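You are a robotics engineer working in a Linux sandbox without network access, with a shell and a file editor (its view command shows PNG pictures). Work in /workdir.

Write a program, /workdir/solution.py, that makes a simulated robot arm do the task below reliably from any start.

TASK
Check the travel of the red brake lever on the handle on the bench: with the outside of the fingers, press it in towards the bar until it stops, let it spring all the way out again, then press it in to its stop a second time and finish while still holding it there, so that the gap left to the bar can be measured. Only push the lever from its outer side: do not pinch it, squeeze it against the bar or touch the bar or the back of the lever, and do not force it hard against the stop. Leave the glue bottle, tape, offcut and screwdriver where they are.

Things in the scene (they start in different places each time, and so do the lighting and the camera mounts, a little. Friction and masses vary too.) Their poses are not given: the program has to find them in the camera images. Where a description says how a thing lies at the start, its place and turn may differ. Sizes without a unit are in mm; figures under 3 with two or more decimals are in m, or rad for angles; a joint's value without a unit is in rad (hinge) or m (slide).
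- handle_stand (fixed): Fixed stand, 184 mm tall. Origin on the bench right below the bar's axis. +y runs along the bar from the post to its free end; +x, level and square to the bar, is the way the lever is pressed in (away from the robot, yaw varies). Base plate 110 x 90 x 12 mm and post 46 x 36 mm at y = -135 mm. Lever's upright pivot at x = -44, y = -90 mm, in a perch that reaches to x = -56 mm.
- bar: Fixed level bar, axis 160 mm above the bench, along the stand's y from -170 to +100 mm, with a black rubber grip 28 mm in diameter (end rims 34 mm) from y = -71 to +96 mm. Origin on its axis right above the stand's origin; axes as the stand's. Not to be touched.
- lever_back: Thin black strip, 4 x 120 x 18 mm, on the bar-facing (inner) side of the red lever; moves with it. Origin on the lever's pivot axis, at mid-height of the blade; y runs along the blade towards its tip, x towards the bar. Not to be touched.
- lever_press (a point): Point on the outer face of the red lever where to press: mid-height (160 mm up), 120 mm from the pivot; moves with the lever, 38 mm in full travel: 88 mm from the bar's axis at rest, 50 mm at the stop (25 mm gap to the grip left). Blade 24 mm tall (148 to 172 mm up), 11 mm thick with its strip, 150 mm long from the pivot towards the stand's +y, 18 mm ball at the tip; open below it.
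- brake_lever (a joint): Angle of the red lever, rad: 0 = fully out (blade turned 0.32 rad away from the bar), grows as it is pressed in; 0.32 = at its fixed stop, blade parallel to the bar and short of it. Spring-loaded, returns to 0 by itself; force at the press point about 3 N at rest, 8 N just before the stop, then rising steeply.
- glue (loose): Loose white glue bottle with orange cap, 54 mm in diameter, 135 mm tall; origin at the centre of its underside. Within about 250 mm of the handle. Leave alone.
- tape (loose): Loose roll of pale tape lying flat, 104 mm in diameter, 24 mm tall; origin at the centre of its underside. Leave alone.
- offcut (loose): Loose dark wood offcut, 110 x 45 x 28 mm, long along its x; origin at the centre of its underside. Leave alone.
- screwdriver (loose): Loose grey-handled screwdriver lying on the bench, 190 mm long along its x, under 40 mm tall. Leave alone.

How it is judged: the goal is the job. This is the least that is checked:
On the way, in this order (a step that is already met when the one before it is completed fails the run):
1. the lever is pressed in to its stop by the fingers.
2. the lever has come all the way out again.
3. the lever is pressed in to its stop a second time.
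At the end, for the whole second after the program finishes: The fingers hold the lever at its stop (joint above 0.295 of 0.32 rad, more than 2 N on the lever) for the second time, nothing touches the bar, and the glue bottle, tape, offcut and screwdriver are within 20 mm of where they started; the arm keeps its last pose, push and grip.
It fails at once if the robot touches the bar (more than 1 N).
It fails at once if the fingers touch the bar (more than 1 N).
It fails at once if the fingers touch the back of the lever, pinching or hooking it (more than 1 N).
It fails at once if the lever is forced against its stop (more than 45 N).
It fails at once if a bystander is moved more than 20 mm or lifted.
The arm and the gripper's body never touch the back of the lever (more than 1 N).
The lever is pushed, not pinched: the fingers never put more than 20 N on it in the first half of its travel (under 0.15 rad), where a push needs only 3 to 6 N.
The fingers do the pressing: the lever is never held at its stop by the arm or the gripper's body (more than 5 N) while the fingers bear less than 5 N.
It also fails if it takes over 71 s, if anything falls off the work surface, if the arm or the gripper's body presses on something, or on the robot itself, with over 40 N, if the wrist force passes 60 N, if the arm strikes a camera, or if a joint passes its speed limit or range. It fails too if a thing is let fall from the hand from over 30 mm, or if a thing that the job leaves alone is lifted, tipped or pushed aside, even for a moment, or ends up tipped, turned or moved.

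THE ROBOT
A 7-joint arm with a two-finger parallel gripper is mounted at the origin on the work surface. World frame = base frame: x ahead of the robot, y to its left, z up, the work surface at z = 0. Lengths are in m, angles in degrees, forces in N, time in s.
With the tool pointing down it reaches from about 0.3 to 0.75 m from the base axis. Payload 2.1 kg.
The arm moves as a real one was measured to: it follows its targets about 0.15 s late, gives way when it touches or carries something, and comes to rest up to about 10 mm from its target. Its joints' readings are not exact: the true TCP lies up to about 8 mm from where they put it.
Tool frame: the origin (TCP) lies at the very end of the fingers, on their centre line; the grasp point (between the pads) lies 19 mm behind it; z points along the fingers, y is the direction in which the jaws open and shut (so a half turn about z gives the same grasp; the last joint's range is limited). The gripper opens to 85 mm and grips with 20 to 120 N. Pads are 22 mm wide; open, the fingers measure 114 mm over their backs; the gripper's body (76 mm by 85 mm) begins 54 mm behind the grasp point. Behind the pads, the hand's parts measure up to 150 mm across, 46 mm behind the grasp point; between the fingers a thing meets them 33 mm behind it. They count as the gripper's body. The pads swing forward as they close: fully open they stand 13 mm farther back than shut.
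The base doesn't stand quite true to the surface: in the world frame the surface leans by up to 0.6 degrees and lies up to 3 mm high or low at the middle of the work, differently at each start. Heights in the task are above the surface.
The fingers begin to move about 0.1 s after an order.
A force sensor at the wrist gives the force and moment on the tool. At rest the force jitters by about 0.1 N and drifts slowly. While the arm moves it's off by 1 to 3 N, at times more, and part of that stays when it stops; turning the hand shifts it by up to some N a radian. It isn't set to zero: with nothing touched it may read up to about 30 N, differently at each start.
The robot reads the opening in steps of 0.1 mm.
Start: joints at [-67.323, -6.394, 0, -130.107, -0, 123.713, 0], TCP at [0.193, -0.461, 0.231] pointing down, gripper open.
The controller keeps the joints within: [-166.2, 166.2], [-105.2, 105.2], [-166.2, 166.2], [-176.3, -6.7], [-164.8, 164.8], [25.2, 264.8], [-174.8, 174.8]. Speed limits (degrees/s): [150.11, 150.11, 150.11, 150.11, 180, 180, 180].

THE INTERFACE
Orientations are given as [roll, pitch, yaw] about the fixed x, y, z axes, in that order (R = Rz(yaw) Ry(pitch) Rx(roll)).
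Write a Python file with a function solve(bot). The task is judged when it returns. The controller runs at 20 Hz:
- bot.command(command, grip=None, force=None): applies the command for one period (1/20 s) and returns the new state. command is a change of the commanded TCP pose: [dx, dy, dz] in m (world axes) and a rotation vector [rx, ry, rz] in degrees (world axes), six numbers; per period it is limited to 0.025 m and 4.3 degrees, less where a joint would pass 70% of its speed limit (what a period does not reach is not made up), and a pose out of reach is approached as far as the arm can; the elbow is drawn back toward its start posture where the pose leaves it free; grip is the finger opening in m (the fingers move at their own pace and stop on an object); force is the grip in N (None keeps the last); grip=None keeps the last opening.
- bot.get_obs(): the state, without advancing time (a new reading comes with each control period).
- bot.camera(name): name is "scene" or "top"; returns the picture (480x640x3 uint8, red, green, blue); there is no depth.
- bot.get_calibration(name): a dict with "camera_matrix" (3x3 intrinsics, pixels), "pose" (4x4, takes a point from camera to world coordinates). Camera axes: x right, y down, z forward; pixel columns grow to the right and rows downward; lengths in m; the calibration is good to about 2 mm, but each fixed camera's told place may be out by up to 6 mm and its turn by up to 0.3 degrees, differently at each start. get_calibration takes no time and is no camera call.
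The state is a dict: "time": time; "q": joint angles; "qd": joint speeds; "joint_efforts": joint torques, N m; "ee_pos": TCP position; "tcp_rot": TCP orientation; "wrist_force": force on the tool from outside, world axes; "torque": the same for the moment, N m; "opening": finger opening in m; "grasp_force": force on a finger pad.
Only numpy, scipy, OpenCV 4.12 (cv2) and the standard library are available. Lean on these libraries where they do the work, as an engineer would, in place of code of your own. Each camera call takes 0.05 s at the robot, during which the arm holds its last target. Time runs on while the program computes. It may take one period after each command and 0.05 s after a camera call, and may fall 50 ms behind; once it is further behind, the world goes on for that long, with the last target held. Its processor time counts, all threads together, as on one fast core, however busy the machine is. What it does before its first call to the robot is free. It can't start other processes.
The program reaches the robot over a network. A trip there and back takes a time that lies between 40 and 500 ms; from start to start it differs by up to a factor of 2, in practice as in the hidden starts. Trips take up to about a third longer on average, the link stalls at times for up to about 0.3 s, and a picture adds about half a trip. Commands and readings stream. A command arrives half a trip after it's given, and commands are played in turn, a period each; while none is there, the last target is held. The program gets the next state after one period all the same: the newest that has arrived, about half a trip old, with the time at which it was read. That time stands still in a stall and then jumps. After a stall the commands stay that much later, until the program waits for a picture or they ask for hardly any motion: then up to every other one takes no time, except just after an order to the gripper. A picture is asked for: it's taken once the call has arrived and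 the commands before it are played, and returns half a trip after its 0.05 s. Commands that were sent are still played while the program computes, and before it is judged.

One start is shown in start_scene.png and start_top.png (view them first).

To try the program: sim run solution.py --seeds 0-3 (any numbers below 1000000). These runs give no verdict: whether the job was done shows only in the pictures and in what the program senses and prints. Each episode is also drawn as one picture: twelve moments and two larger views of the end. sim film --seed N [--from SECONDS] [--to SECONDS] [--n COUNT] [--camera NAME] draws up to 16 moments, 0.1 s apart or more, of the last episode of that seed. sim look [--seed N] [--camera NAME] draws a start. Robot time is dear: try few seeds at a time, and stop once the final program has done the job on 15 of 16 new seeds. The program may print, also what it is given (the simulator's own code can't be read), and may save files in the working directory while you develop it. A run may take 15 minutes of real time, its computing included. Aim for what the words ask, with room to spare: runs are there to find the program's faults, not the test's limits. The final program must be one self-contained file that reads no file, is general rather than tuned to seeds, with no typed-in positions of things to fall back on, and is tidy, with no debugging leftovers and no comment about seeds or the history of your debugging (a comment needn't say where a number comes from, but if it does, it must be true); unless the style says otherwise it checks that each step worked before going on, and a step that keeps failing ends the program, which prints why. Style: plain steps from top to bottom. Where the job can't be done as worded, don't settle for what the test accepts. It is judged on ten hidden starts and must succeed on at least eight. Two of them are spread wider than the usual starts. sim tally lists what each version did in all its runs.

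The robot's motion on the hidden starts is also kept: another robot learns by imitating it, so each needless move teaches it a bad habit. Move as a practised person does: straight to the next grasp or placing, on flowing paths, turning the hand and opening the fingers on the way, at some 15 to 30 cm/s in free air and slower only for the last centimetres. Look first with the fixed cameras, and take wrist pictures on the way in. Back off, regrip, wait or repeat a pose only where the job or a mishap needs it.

View /workdir/start_scene.png

View /workdir/start_top.png

```bash
cd /workdir; ls -la; sim --help; sim run --help; sim look --help; sim film --help; nproc
```

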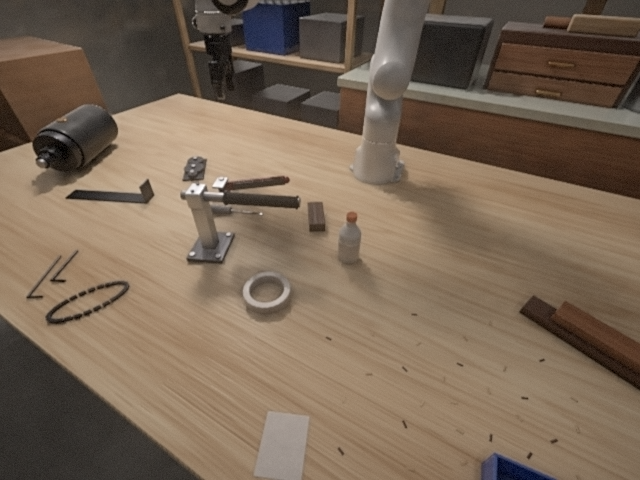

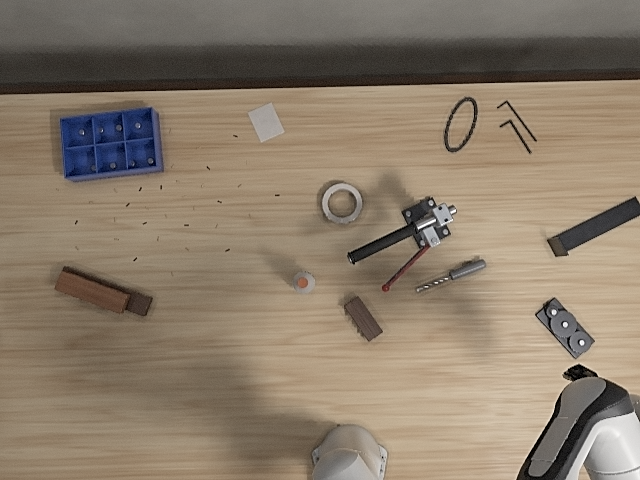

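```text
total 820
drwxr-xr-x  3 agent agent   4096 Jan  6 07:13 .
drwxr-xr-x 23 root  root    4096 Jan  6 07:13 ..
drwxr-xr-x  2 agent agent   4096 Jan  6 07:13 pics
-rw-r--r--  1 agent agent 414471 Jan  1  1970 start_scene.png
-rw-r--r--  1 agent agent 406440 Jan  1  1970 start_top.png
usage: sim [-h] {run,look,film,tally} ...

positional arguments:
  {run,look,film,tally}

options:
  -h, --help            show this help message and exit
usage: sim run [-h] [--seeds SEEDS] [--film] program

positional arguments:
  program

options:
  -h, --help     show this help message and exit
  --seeds SEEDS
  --film
usage: sim look [-h] [--seed SEED] [--camera CAMERA]

options:
  -h, --help       show this help message and exit
  --seed SEED
  --camera CAMERA
usage: sim film [-h] [--seed SEED] [--from START] [--to STOP] [--n N]
                [--camera CAMERA]

options:
  -h, --help       show this help message and exit
  --seed SEED
  --from START
  --to STOP
  --n N
  --camera CAMERA
4
```

```bash
cd /workdir; for s in 1 2 3 4 5 6; do sim look --seed $s; done; ls -la pics; python3 -c "import cv2,scipy,sys;print(cv2.__version__,scipy.__version__,sys.version)"; sim tally
```

```text
picture: /workdir/pics/look_1.png
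picture: /workdir/pics/look_2.png
picture: /workdir/pics/look_3.png
picture: /workdir/pics/look_4.png
picture: /workdir/pics/look_5.png
picture: /workdir/pics/look_6.png
total 2488
drwxr-xr-x 2 agent agent   4096 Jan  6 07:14 .
drwxr-xr-x 3 agent agent   4096 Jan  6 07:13 ..
-rw-r--r-- 1 agent agent 418451 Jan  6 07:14 look_1.png
-rw-r--r-- 1 agent agent 424134 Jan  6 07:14 look_2.png
-rw-r--r-- 1 agent agent 424910 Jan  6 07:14 look_3.png
-rw-r--r-- 1 agent agent 419550 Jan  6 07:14 look_4.png
-rw-r--r-- 1 agent agent 429495 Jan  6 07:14 look_5.png
-rw-r--r-- 1 agent agent 411256 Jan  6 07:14 look_6.png
4.12.0 1.16.1 3.13.15 (main, Aug  5 2026, 12:25:43) [GCC 15.3.0]
no runs yet
```

```bash
cd /workdir; for s in 1 2 3 4 5 6 7 8 9 10 11 12; do for c in top scene; do sim look --seed $s --camera $c >/dev/null; ls pics | tr '\n' ' ' >/dev/null; done; done; ls pics; file pics/*|head -3
```

View /workdir/pics/look_1.png

```text
look_1.png
look_10.png
look_11.png
look_12.png
look_13.png
look_14.png
look_15.png
look_16.png
look_17.png
look_18.png
look_19.png
look_2.png
look_20.png
look_21.png
look_22.png
look_23.png
look_24.png
look_25.png
look_26.png
look_27.png
look_28.png
look_29.png
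look_3.png
look_30.png
look_4.png
look_5.png
look_6.png
look_7.png
look_8.png
look_9.png
bash: file: command not found
```

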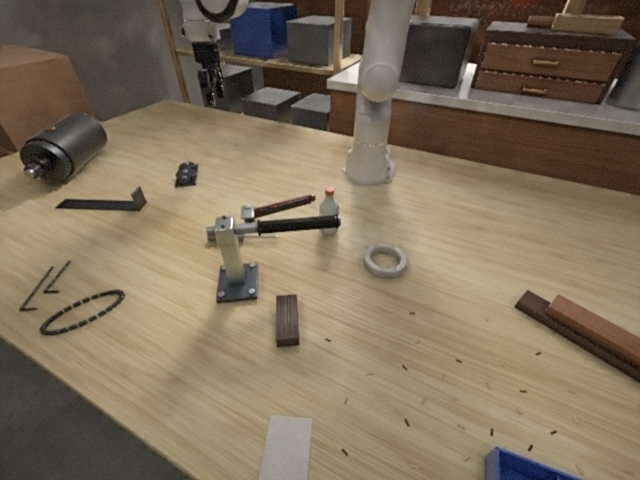

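```bash
cd /workdir; cat > mont.py <<'E'
import cv2,numpy as np
t=[cv2.imread(f'pics/look_{5+2*s}.png')[120:400,220:540] for s in range(1,13)]
t=[cv2.resize(x,None,fx=1.5,fy=1.5,interpolation=cv2.INTER_CUBIC) for x in t]
cv2.imwrite('m_top.png',np.vstack([np.hstack(t[i:i+4]) for i in (0,4,8)]))
t=[cv2.imread(f'pics/look_{6+2*s}.png')[110:390,130:450] for s in range(1,13)]
t=[cv2.resize(x,None,fx=1.5,fy=1.5,interpolation=cv2.INTER_CUBIC) for x in t]
cv2.imwrite('m_scene.png',np.vstack([np.hstack(t[i:i+4]) for i in (0,4,8)]))
E
python3 mont.py
```

View /workdir/m_top.png

View /workdir/m_scene.png

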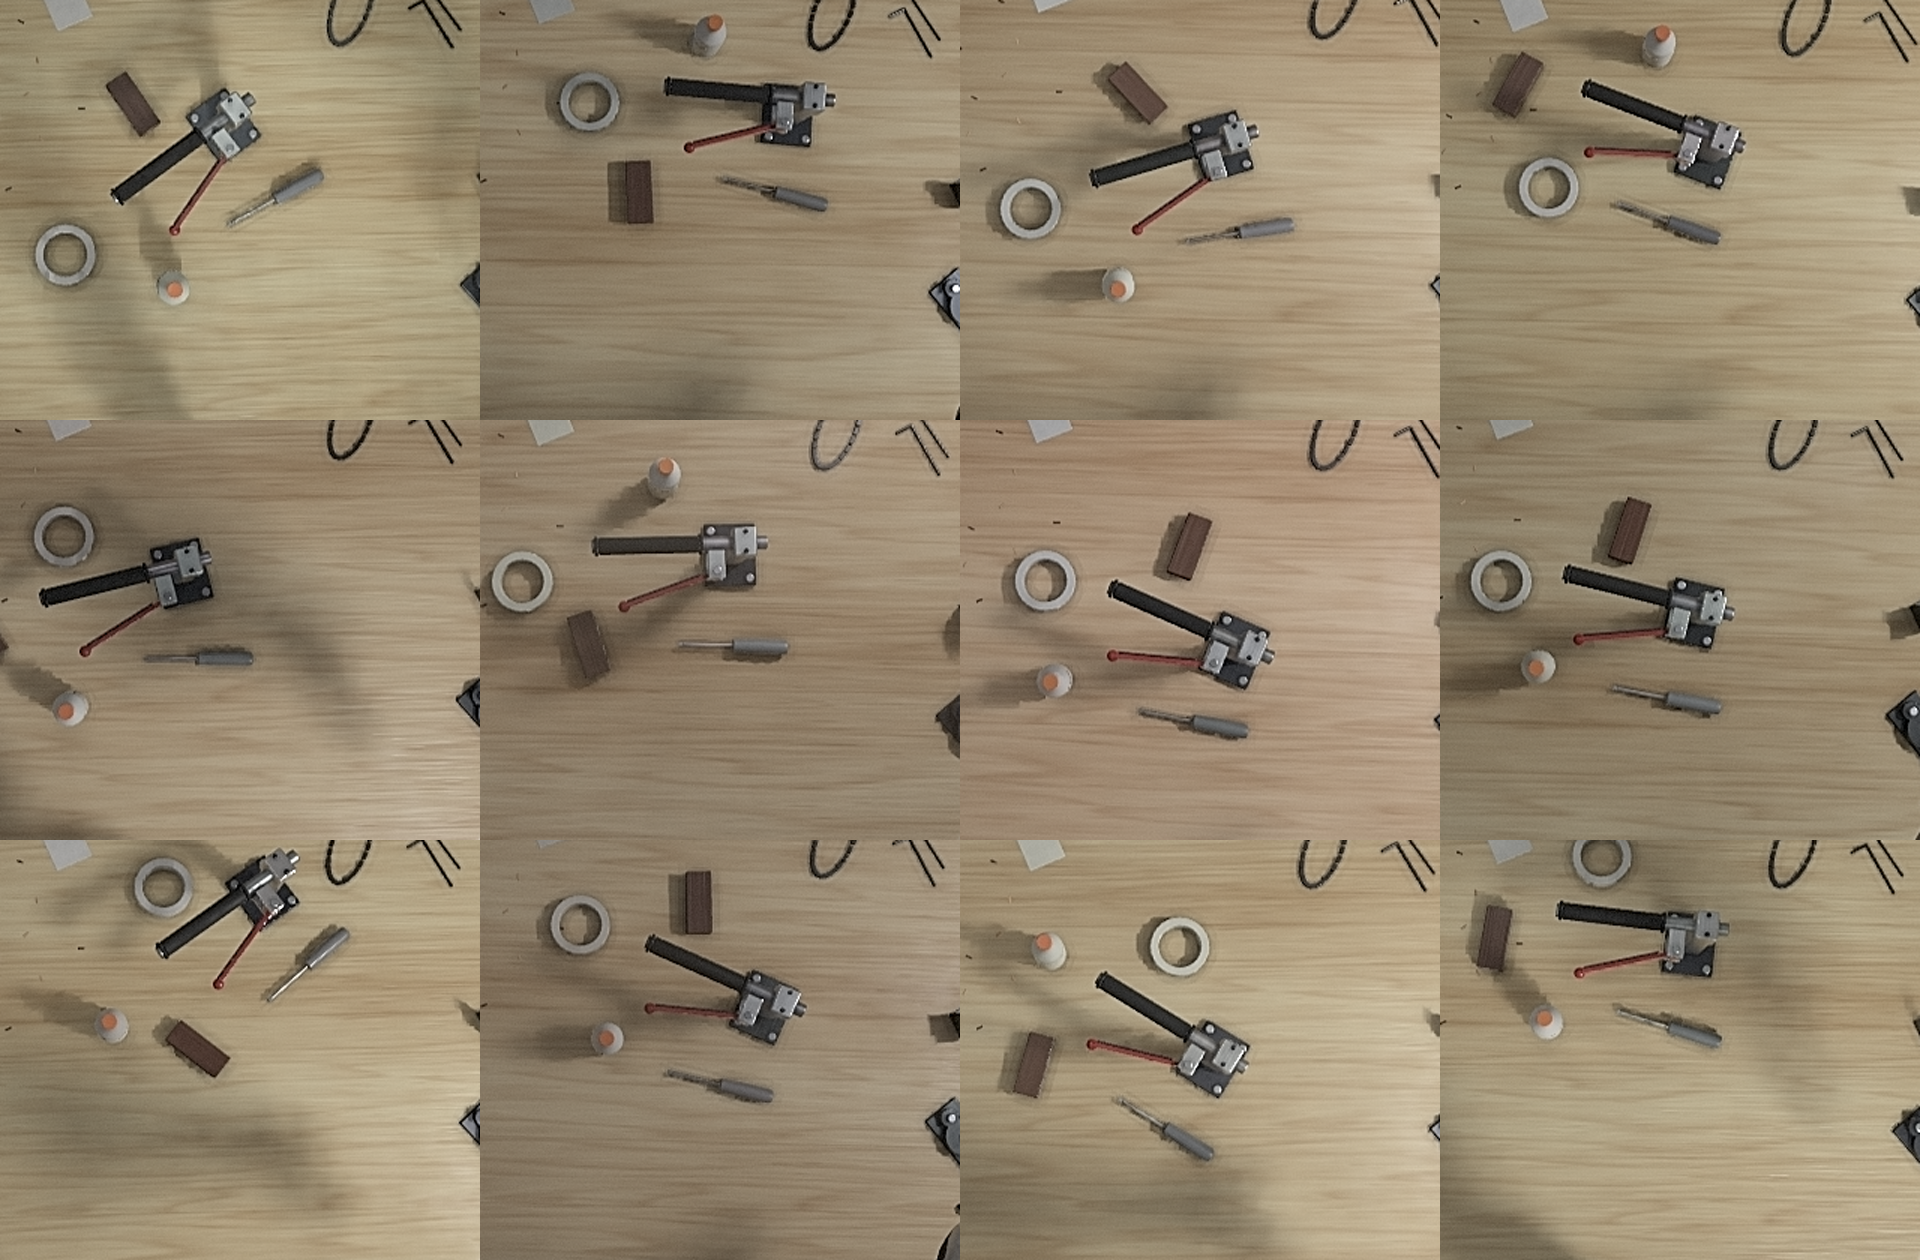

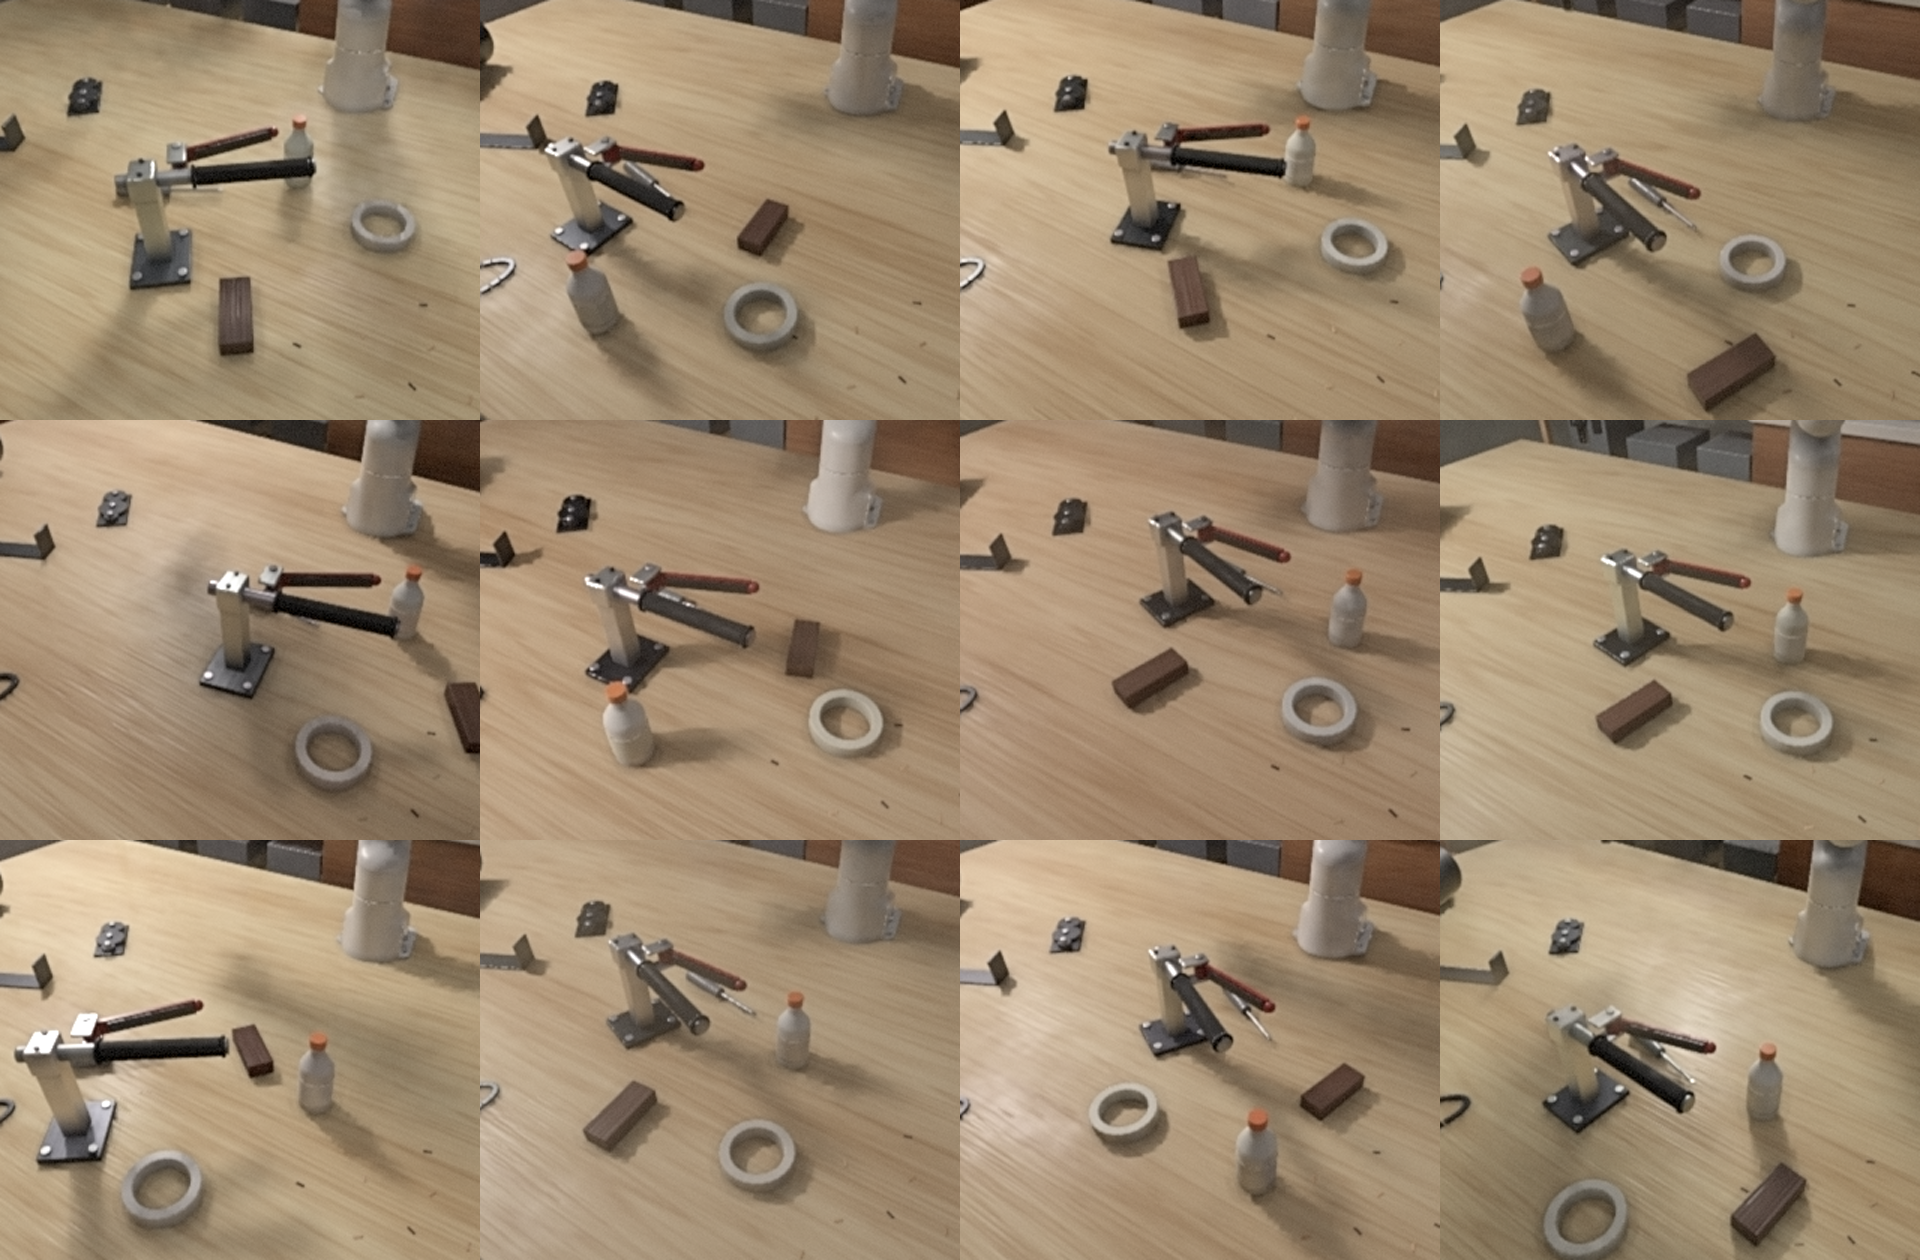

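```bash
cd /workdir; mkdir -p data; cat > probe.py <<'E'
import numpy as np, pickle, time, os
def solve(bot):
    o=bot.get_obs(); print(o)
    d={}
    for c in ('top','scene'):
        d[c]=bot.camera(c); d[c+'_cal']=bot.get_calibration(c); print(c,d[c+'_cal'],bot.get_obs()['time'])
    log=[]
    n=40
    s=np.linspace(0,1,n+1); s=s*s*(3-2*s)
    for k in np.diff(s):
        log.append(bot.command([k*.2,k*.3,k*.03,0,0,k*30],grip=0.0,force=40))
    for k in range(25): log.append(bot.command([0]*6))
    d['log']=log
    for c in ('top','scene'): d[c+'2']=bot.camera(c)
    for o in log[::3]: print(round(o['time'],2),np.round(o['ee_pos'],4),np.round(o['wrist_force'],1),round(o['opening'],4),np.round(o['tcp_rot'],1))
    pickle.dump(d,open('data/probe%d.pkl'%len(os.listdir('data')),'wb'))
E
sim run probe.py --seeds 1-2; ls data pics | tail -40
```

```text
seed 1: ran (6.32 s)
  peaks (forces smoothed over 0.04 s; joint_speed as a share of its limit): {'wrist_N': 0.88, 'joint_speed': 0.15}
  printed:
    {'time': 0.0, 'q': array([-6.73222399e+01, -6.43267645e+00,  3.19549267e-04, -1.30158395e+02,
            4.69568929e-04,  1.23707255e+02, -7.16529125e-04]), 'qd': array([-0.08581635,  0.01460816,  0.09505097,  0.08844797,  0.04251129,
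            0.09793823,  0.05472791]), 'joint_efforts': array([ 1.98644487e-01, -2.66427995e+01,  1.52497066e-01,  2.29636174e+01,
            6.80507176e-01,  2.43484344e+00, -1.36137584e-02]), 'ee_pos': array([ 0.19264952, -0.46103516,  0.23123714]), 'tcp_rot': array([-1.79999645e+02,  1.84631832e-02, -6.73214664e+01]), 'wrist_force': array([ 1.11311328, -6.91680617, -3.16075375]), 'torque': array([ 0.01875538, -0.00813658,  0.00695336]), 'grasp_force': 0.0, 'opening': 0.085386}
    top {'camera_matrix': array([[479.28348466,   0.        , 316.43198762],
           [  0.        , 479.28348466, 235.82458941],
           [  0.        ,   0.        ,   1.        ]]), 'pose': array([[-2.01348928e-02, -9.96168434e-01,  8.51060340e-02,
             4.27118526e-01],
           [-9.99795519e-01,  2.02211857e-02,  1.51943152e-04,
             7.01865416e-02],
           [-1.87230589e-03, -8.50855722e-02, -9.96371888e-01,
             1.27419804e+00],
           [ 0.00000000e+00,  0.00000000e+00,  0.00000000e+00,
             1.00000000e+00]])} 0.2917
    scene {'camera_matrix': array([[318.49075719,   0.        , 319.76627025],
           [  0.        , 318.49075719, 242.99876826],
           [  0.        ,   0.        ,   1.        ]]), 'pose': array([[-0.45779901,  0.5756328 , -0.67754479,  0.98897627],
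           [ 0.88899498,  0.30529641, -0.34129463,  0.31733755],
           [ 0.01039161, -0.75857826, -0.65149907,  0.55506191],
           [ 0.        ,  0.        ,  0.        ,  1.        ]])} 0.7417
    0.74 [ 0.1926 -0.461   0.2312] [ 1.1 -7.  -3.2] 0.0854 [-180.     0.   -67.3]
    0.93 [ 0.1927 -0.461   0.2313] [ 1.1 -6.9 -3.2] 0.0854 [180.    0.  -67.3]
    1.1 [ 0.1927 -0.461   0.2313] [ 1.1 -7.  -3.3] 0.0849 [-180.     0.   -67.3]
    1.18 [ 0.1927 -0.461   0.2312] [ 0.8 -6.9 -3.3] 0.0754 [-180.     0.   -67.3]
    1.38 [ 0.2007 -0.4548  0.2291] [ 1.1 -7.3 -3. ] 0.0452 [179.9   0.3 -66.2]
    1.55 [ 0.2147 -0.4402  0.2289] [ 0.9 -7.1 -3.3] 0.0189 [179.8   0.4 -64. ]
    1.65 [ 0.2239 -0.428   0.2305] [ 0.1 -6.5 -3.6] 0.0033 [179.6   0.3 -62.4]
    1.85 [ 0.2502 -0.3907  0.2351] [ 1.7 -6.6 -1.2] 0.0 [179.5   0.3 -58.7]
    1.98 [ 0.2698 -0.3614  0.2386] [ 0.9 -6.7 -3. ] 0.0 [179.4   0.3 -56. ]
    2.14 [ 0.2932 -0.3253  0.2425] [ 1.6 -5.1 -3.6] 0.0 [179.4   0.2 -52.5]
    2.3 [ 0.3168 -0.2889  0.2463] [ 2.6 -6.1 -3. ] 0.0 [179.4   0.  -48.9]
    2.42 [ 0.3346 -0.2611  0.2491] [ 1.4 -6.9 -3.1] 0.0 [ 1.794e+02 -1.000e-01 -4.620e+01]
    2.56 [ 0.3523 -0.2337  0.252 ] [ 1.8 -5.4 -4. ] 0.0 [179.4  -0.3 -43.5]
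    2.75 [ 0.3726 -0.2001  0.2537] [ 1.6 -6.2 -2.2] 0.0 [179.3  -0.5 -40.1]
    2.88 [ 0.3826 -0.1834  0.255 ] [ 1.7 -5.3 -3.5] 0.0 [179.3  -0.7 -38.4]
    3.02 [ 0.3904 -0.1708  0.2574] [ 1.9 -5.9 -3.4] 0.0 [179.3  -0.9 -37.1]
    3.2 [ 0.3941 -0.1643  0.2585] [ 2.  -5.9 -3.6] 0.0 [179.3  -1.  -36.4]
    3.36 [ 0.3939 -0.1646  0.259 ] [ 1.2 -6.3 -3.3] 0.0 [179.6  -1.  -36.5]
    3.45 [ 0.3939 -0.1645  0.2593] [ 1.5 -6.3 -3.1] 0.0 [179.7  -1.  -36.6]
    3.58 [ 0.3942 -0.1637  0.2598] [ 1.6 -6.3 -3.5] 0.0 [180.   -1.  -36.6]
    3.8 [ 0.3949 -0.162   0.2605] [ 1.8 -6.2 -3.3] 0.0 [-179.6   -0.9  -36.7]
    3.94 [ 0.3951 -0.1613  0.2609] [ 1.5 -6.3 -3.6] 0.0 [-179.4   -0.9  -36.7]
seed 2: ran (5.68 s)
  peaks (forces smoothed over 0.04 s; joint_speed as a share of its limit): {'wrist_N': 0.78, 'joint_speed': 0.15}
  printed:
    {'time': 0.0, 'q': array([-6.73199544e+01, -6.43256838e+00,  1.42789098e-03, -1.30156795e+02,
           -1.37163351e-03,  1.23708581e+02,  4.11081539e-04]), 'qd': array([ 0.05923791,  0.01617173,  0.07051523, -0.08681516,  0.05710573,
            0.03718742,  0.0375671 ]), 'joint_efforts': array([ -0.13133828, -26.58133585,  -0.23396178,  22.96914588,
             0.66670744,   2.43591508,  -0.03289781]), 'ee_pos': array([ 0.19267811, -0.4610429 ,  0.23125089]), 'tcp_rot': array([ 1.79998699e+02,  1.56451368e-02, -6.73181854e+01]), 'wrist_force': array([ -0.28066249,  -2.68512315, -10.50843466]), 'torque': array([ 0.07266985, -0.15112514,  0.03528344]), 'grasp_force': 0.0, 'opening': 0.085386}
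    top {'camera_matrix': array([[479.28348466,   0.        , 316.43198762],
           [  0.        , 479.28348466, 235.82458941],
           [  0.        ,   0.        ,   1.        ]]), 'pose': array([[ 0.01454106, -0.99577989,  0.09061435,  0.42574658],
           [-0.99971185, -0.01620961, -0.01770508,  0.07757335],
           [ 0.01909919, -0.09033079, -0.99572866,  1.2781474 ],
           [ 0.        ,  0.        ,  0.        ,  1.        ]])} 0.25
    scene {'camera_matrix': array([[318.49075719,   0.        , 319.76627025],
           [  0.        , 318.49075719, 242.99876826],
           [  0.        ,   0.        ,   1.        ]]), 'pose': array([[-0.50947745,  0.57393635, -0.64111605,  0.99985319],
           [ 0.86038989,  0.32876089, -0.38941689,  0.34054971],
           [-0.01272662, -0.75000889, -0.66130529,  0.58547694],
           [ 0.        ,  0.        ,  0.        ,  1.        ]])} 0.5
    0.55 [ 0.1927 -0.461   0.2312] [ -0.3  -2.7 -10.4] 0.0854 [180.    0.  -67.3]
    0.71 [ 0.1927 -0.461   0.2313] [ -0.2  -2.7 -10.6] 0.0854 [180.    0.  -67.3]
    0.82 [ 0.1927 -0.461   0.2313] [ -0.4  -2.7 -10.2] 0.0766 [-180.     0.   -67.3]
    1.01 [ 0.1978 -0.4572  0.2298] [ -0.9  -3.1 -10. ] 0.0491 [180.    0.2 -66.6]
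    1.13 [ 0.2076 -0.4482  0.2284] [ -0.6  -4.1 -10.1] 0.0295 [179.9   0.4 -65.1]
    1.3 [ 0.2255 -0.4269  0.2302] [ -0.2  -4.5 -11. ] 0.0033 [179.6   0.4 -62.3]
    1.46 [ 0.2458 -0.3975  0.2344] [  0.1  -2.5 -11.9] 0.0 [179.5   0.4 -59.4]
    1.61 [ 0.2671 -0.3652  0.2384] [  0.1  -2.8 -10.5] 0.0 [179.4   0.3 -56.3]
    1.76 [ 0.2894 -0.331   0.2419] [  0.4  -3.9 -10.8] 0.0 [179.4   0.2 -53. ]
    1.91 [ 0.3119 -0.2964  0.2454] [-0.9 -3.1 -9.3] 0.0 [ 1.794e+02  1.000e-01 -4.970e+01]
    2.04 [ 0.3312 -0.2665  0.2486] [ -0.1  -2.7 -10.1] 0.0 [ 1.794e+02 -1.000e-01 -4.680e+01]
    2.18 [ 0.3502 -0.237   0.2517] [  0.7  -0.6 -10.5] 0.0 [179.4  -0.2 -43.8]
    2.36 [ 0.3696 -0.2053  0.2536] [ -0.1  -1.7 -10.5] 0.0 [179.3  -0.5 -40.7]
    2.51 [ 0.382  -0.1844  0.2549] [  0.3  -2.2 -10.4] 0.0 [179.3  -0.7 -38.5]
    2.66 [ 0.3904 -0.1708  0.2573] [ -0.4  -1.8 -10.9] 0.0 [179.3  -0.9 -37.1]
    2.82 [ 0.394  -0.1645  0.2585] [ -0.3  -2.2 -10.7] 0.0 [179.3  -1.  -36.5]
    2.92 [ 0.3941 -0.1642  0.2587] [ -0.2  -2.3 -10.6] 0.0 [179.4  -1.  -36.4]
    3.1 [ 0.3939 -0.1645  0.2594] [ -0.3  -2.6 -10.8] 0.0 [179.8  -1.  -36.6]
    3.26 [ 0.3944 -0.1633  0.2599] [ -0.2  -2.7 -10.7] 0.0 [-179.9   -1.   -36.6]
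    3.4 [ 0.3948 -0.1622  0.2604] [ -0.1  -2.6 -10.5] 0.0 [-179.7   -0.9  -36.6]
    3.56 [ 0.3951 -0.1613  0.2609] [ -0.1  -2.6 -10.6] 0.0 [-179.4   -0.9  -36.7]
    3.71 [ 0.3951 -0.1611  0.2612] [ -0.2  -2.6 -10.4] 0.0 [-179.3   -0.9  -36.7]
seed 1 drawn, picture: /workdir/pics/film_2_1.png
seed 2 drawn, picture: /workdir/pics/film_2_2.png
2 run
data:
probe0.pkl
probe1.pkl

pics:
film_2_1.png
film_2_2.png
look_1.png
look_10.png
look_11.png
look_12.png
look_13.png
look_14.png
look_15.png
look_16.png
look_17.png
look_18.png
look_19.png
look_2.png
look_20.png
look_21.png
look_22.png
look_23.png
look_24.png
look_25.png
look_26.png
look_27.png
look_28.png
look_29.png
look_3.png
look_30.png
look_4.png
look_5.png
look_6.png
look_7.png
look_8.png
look_9.png
```

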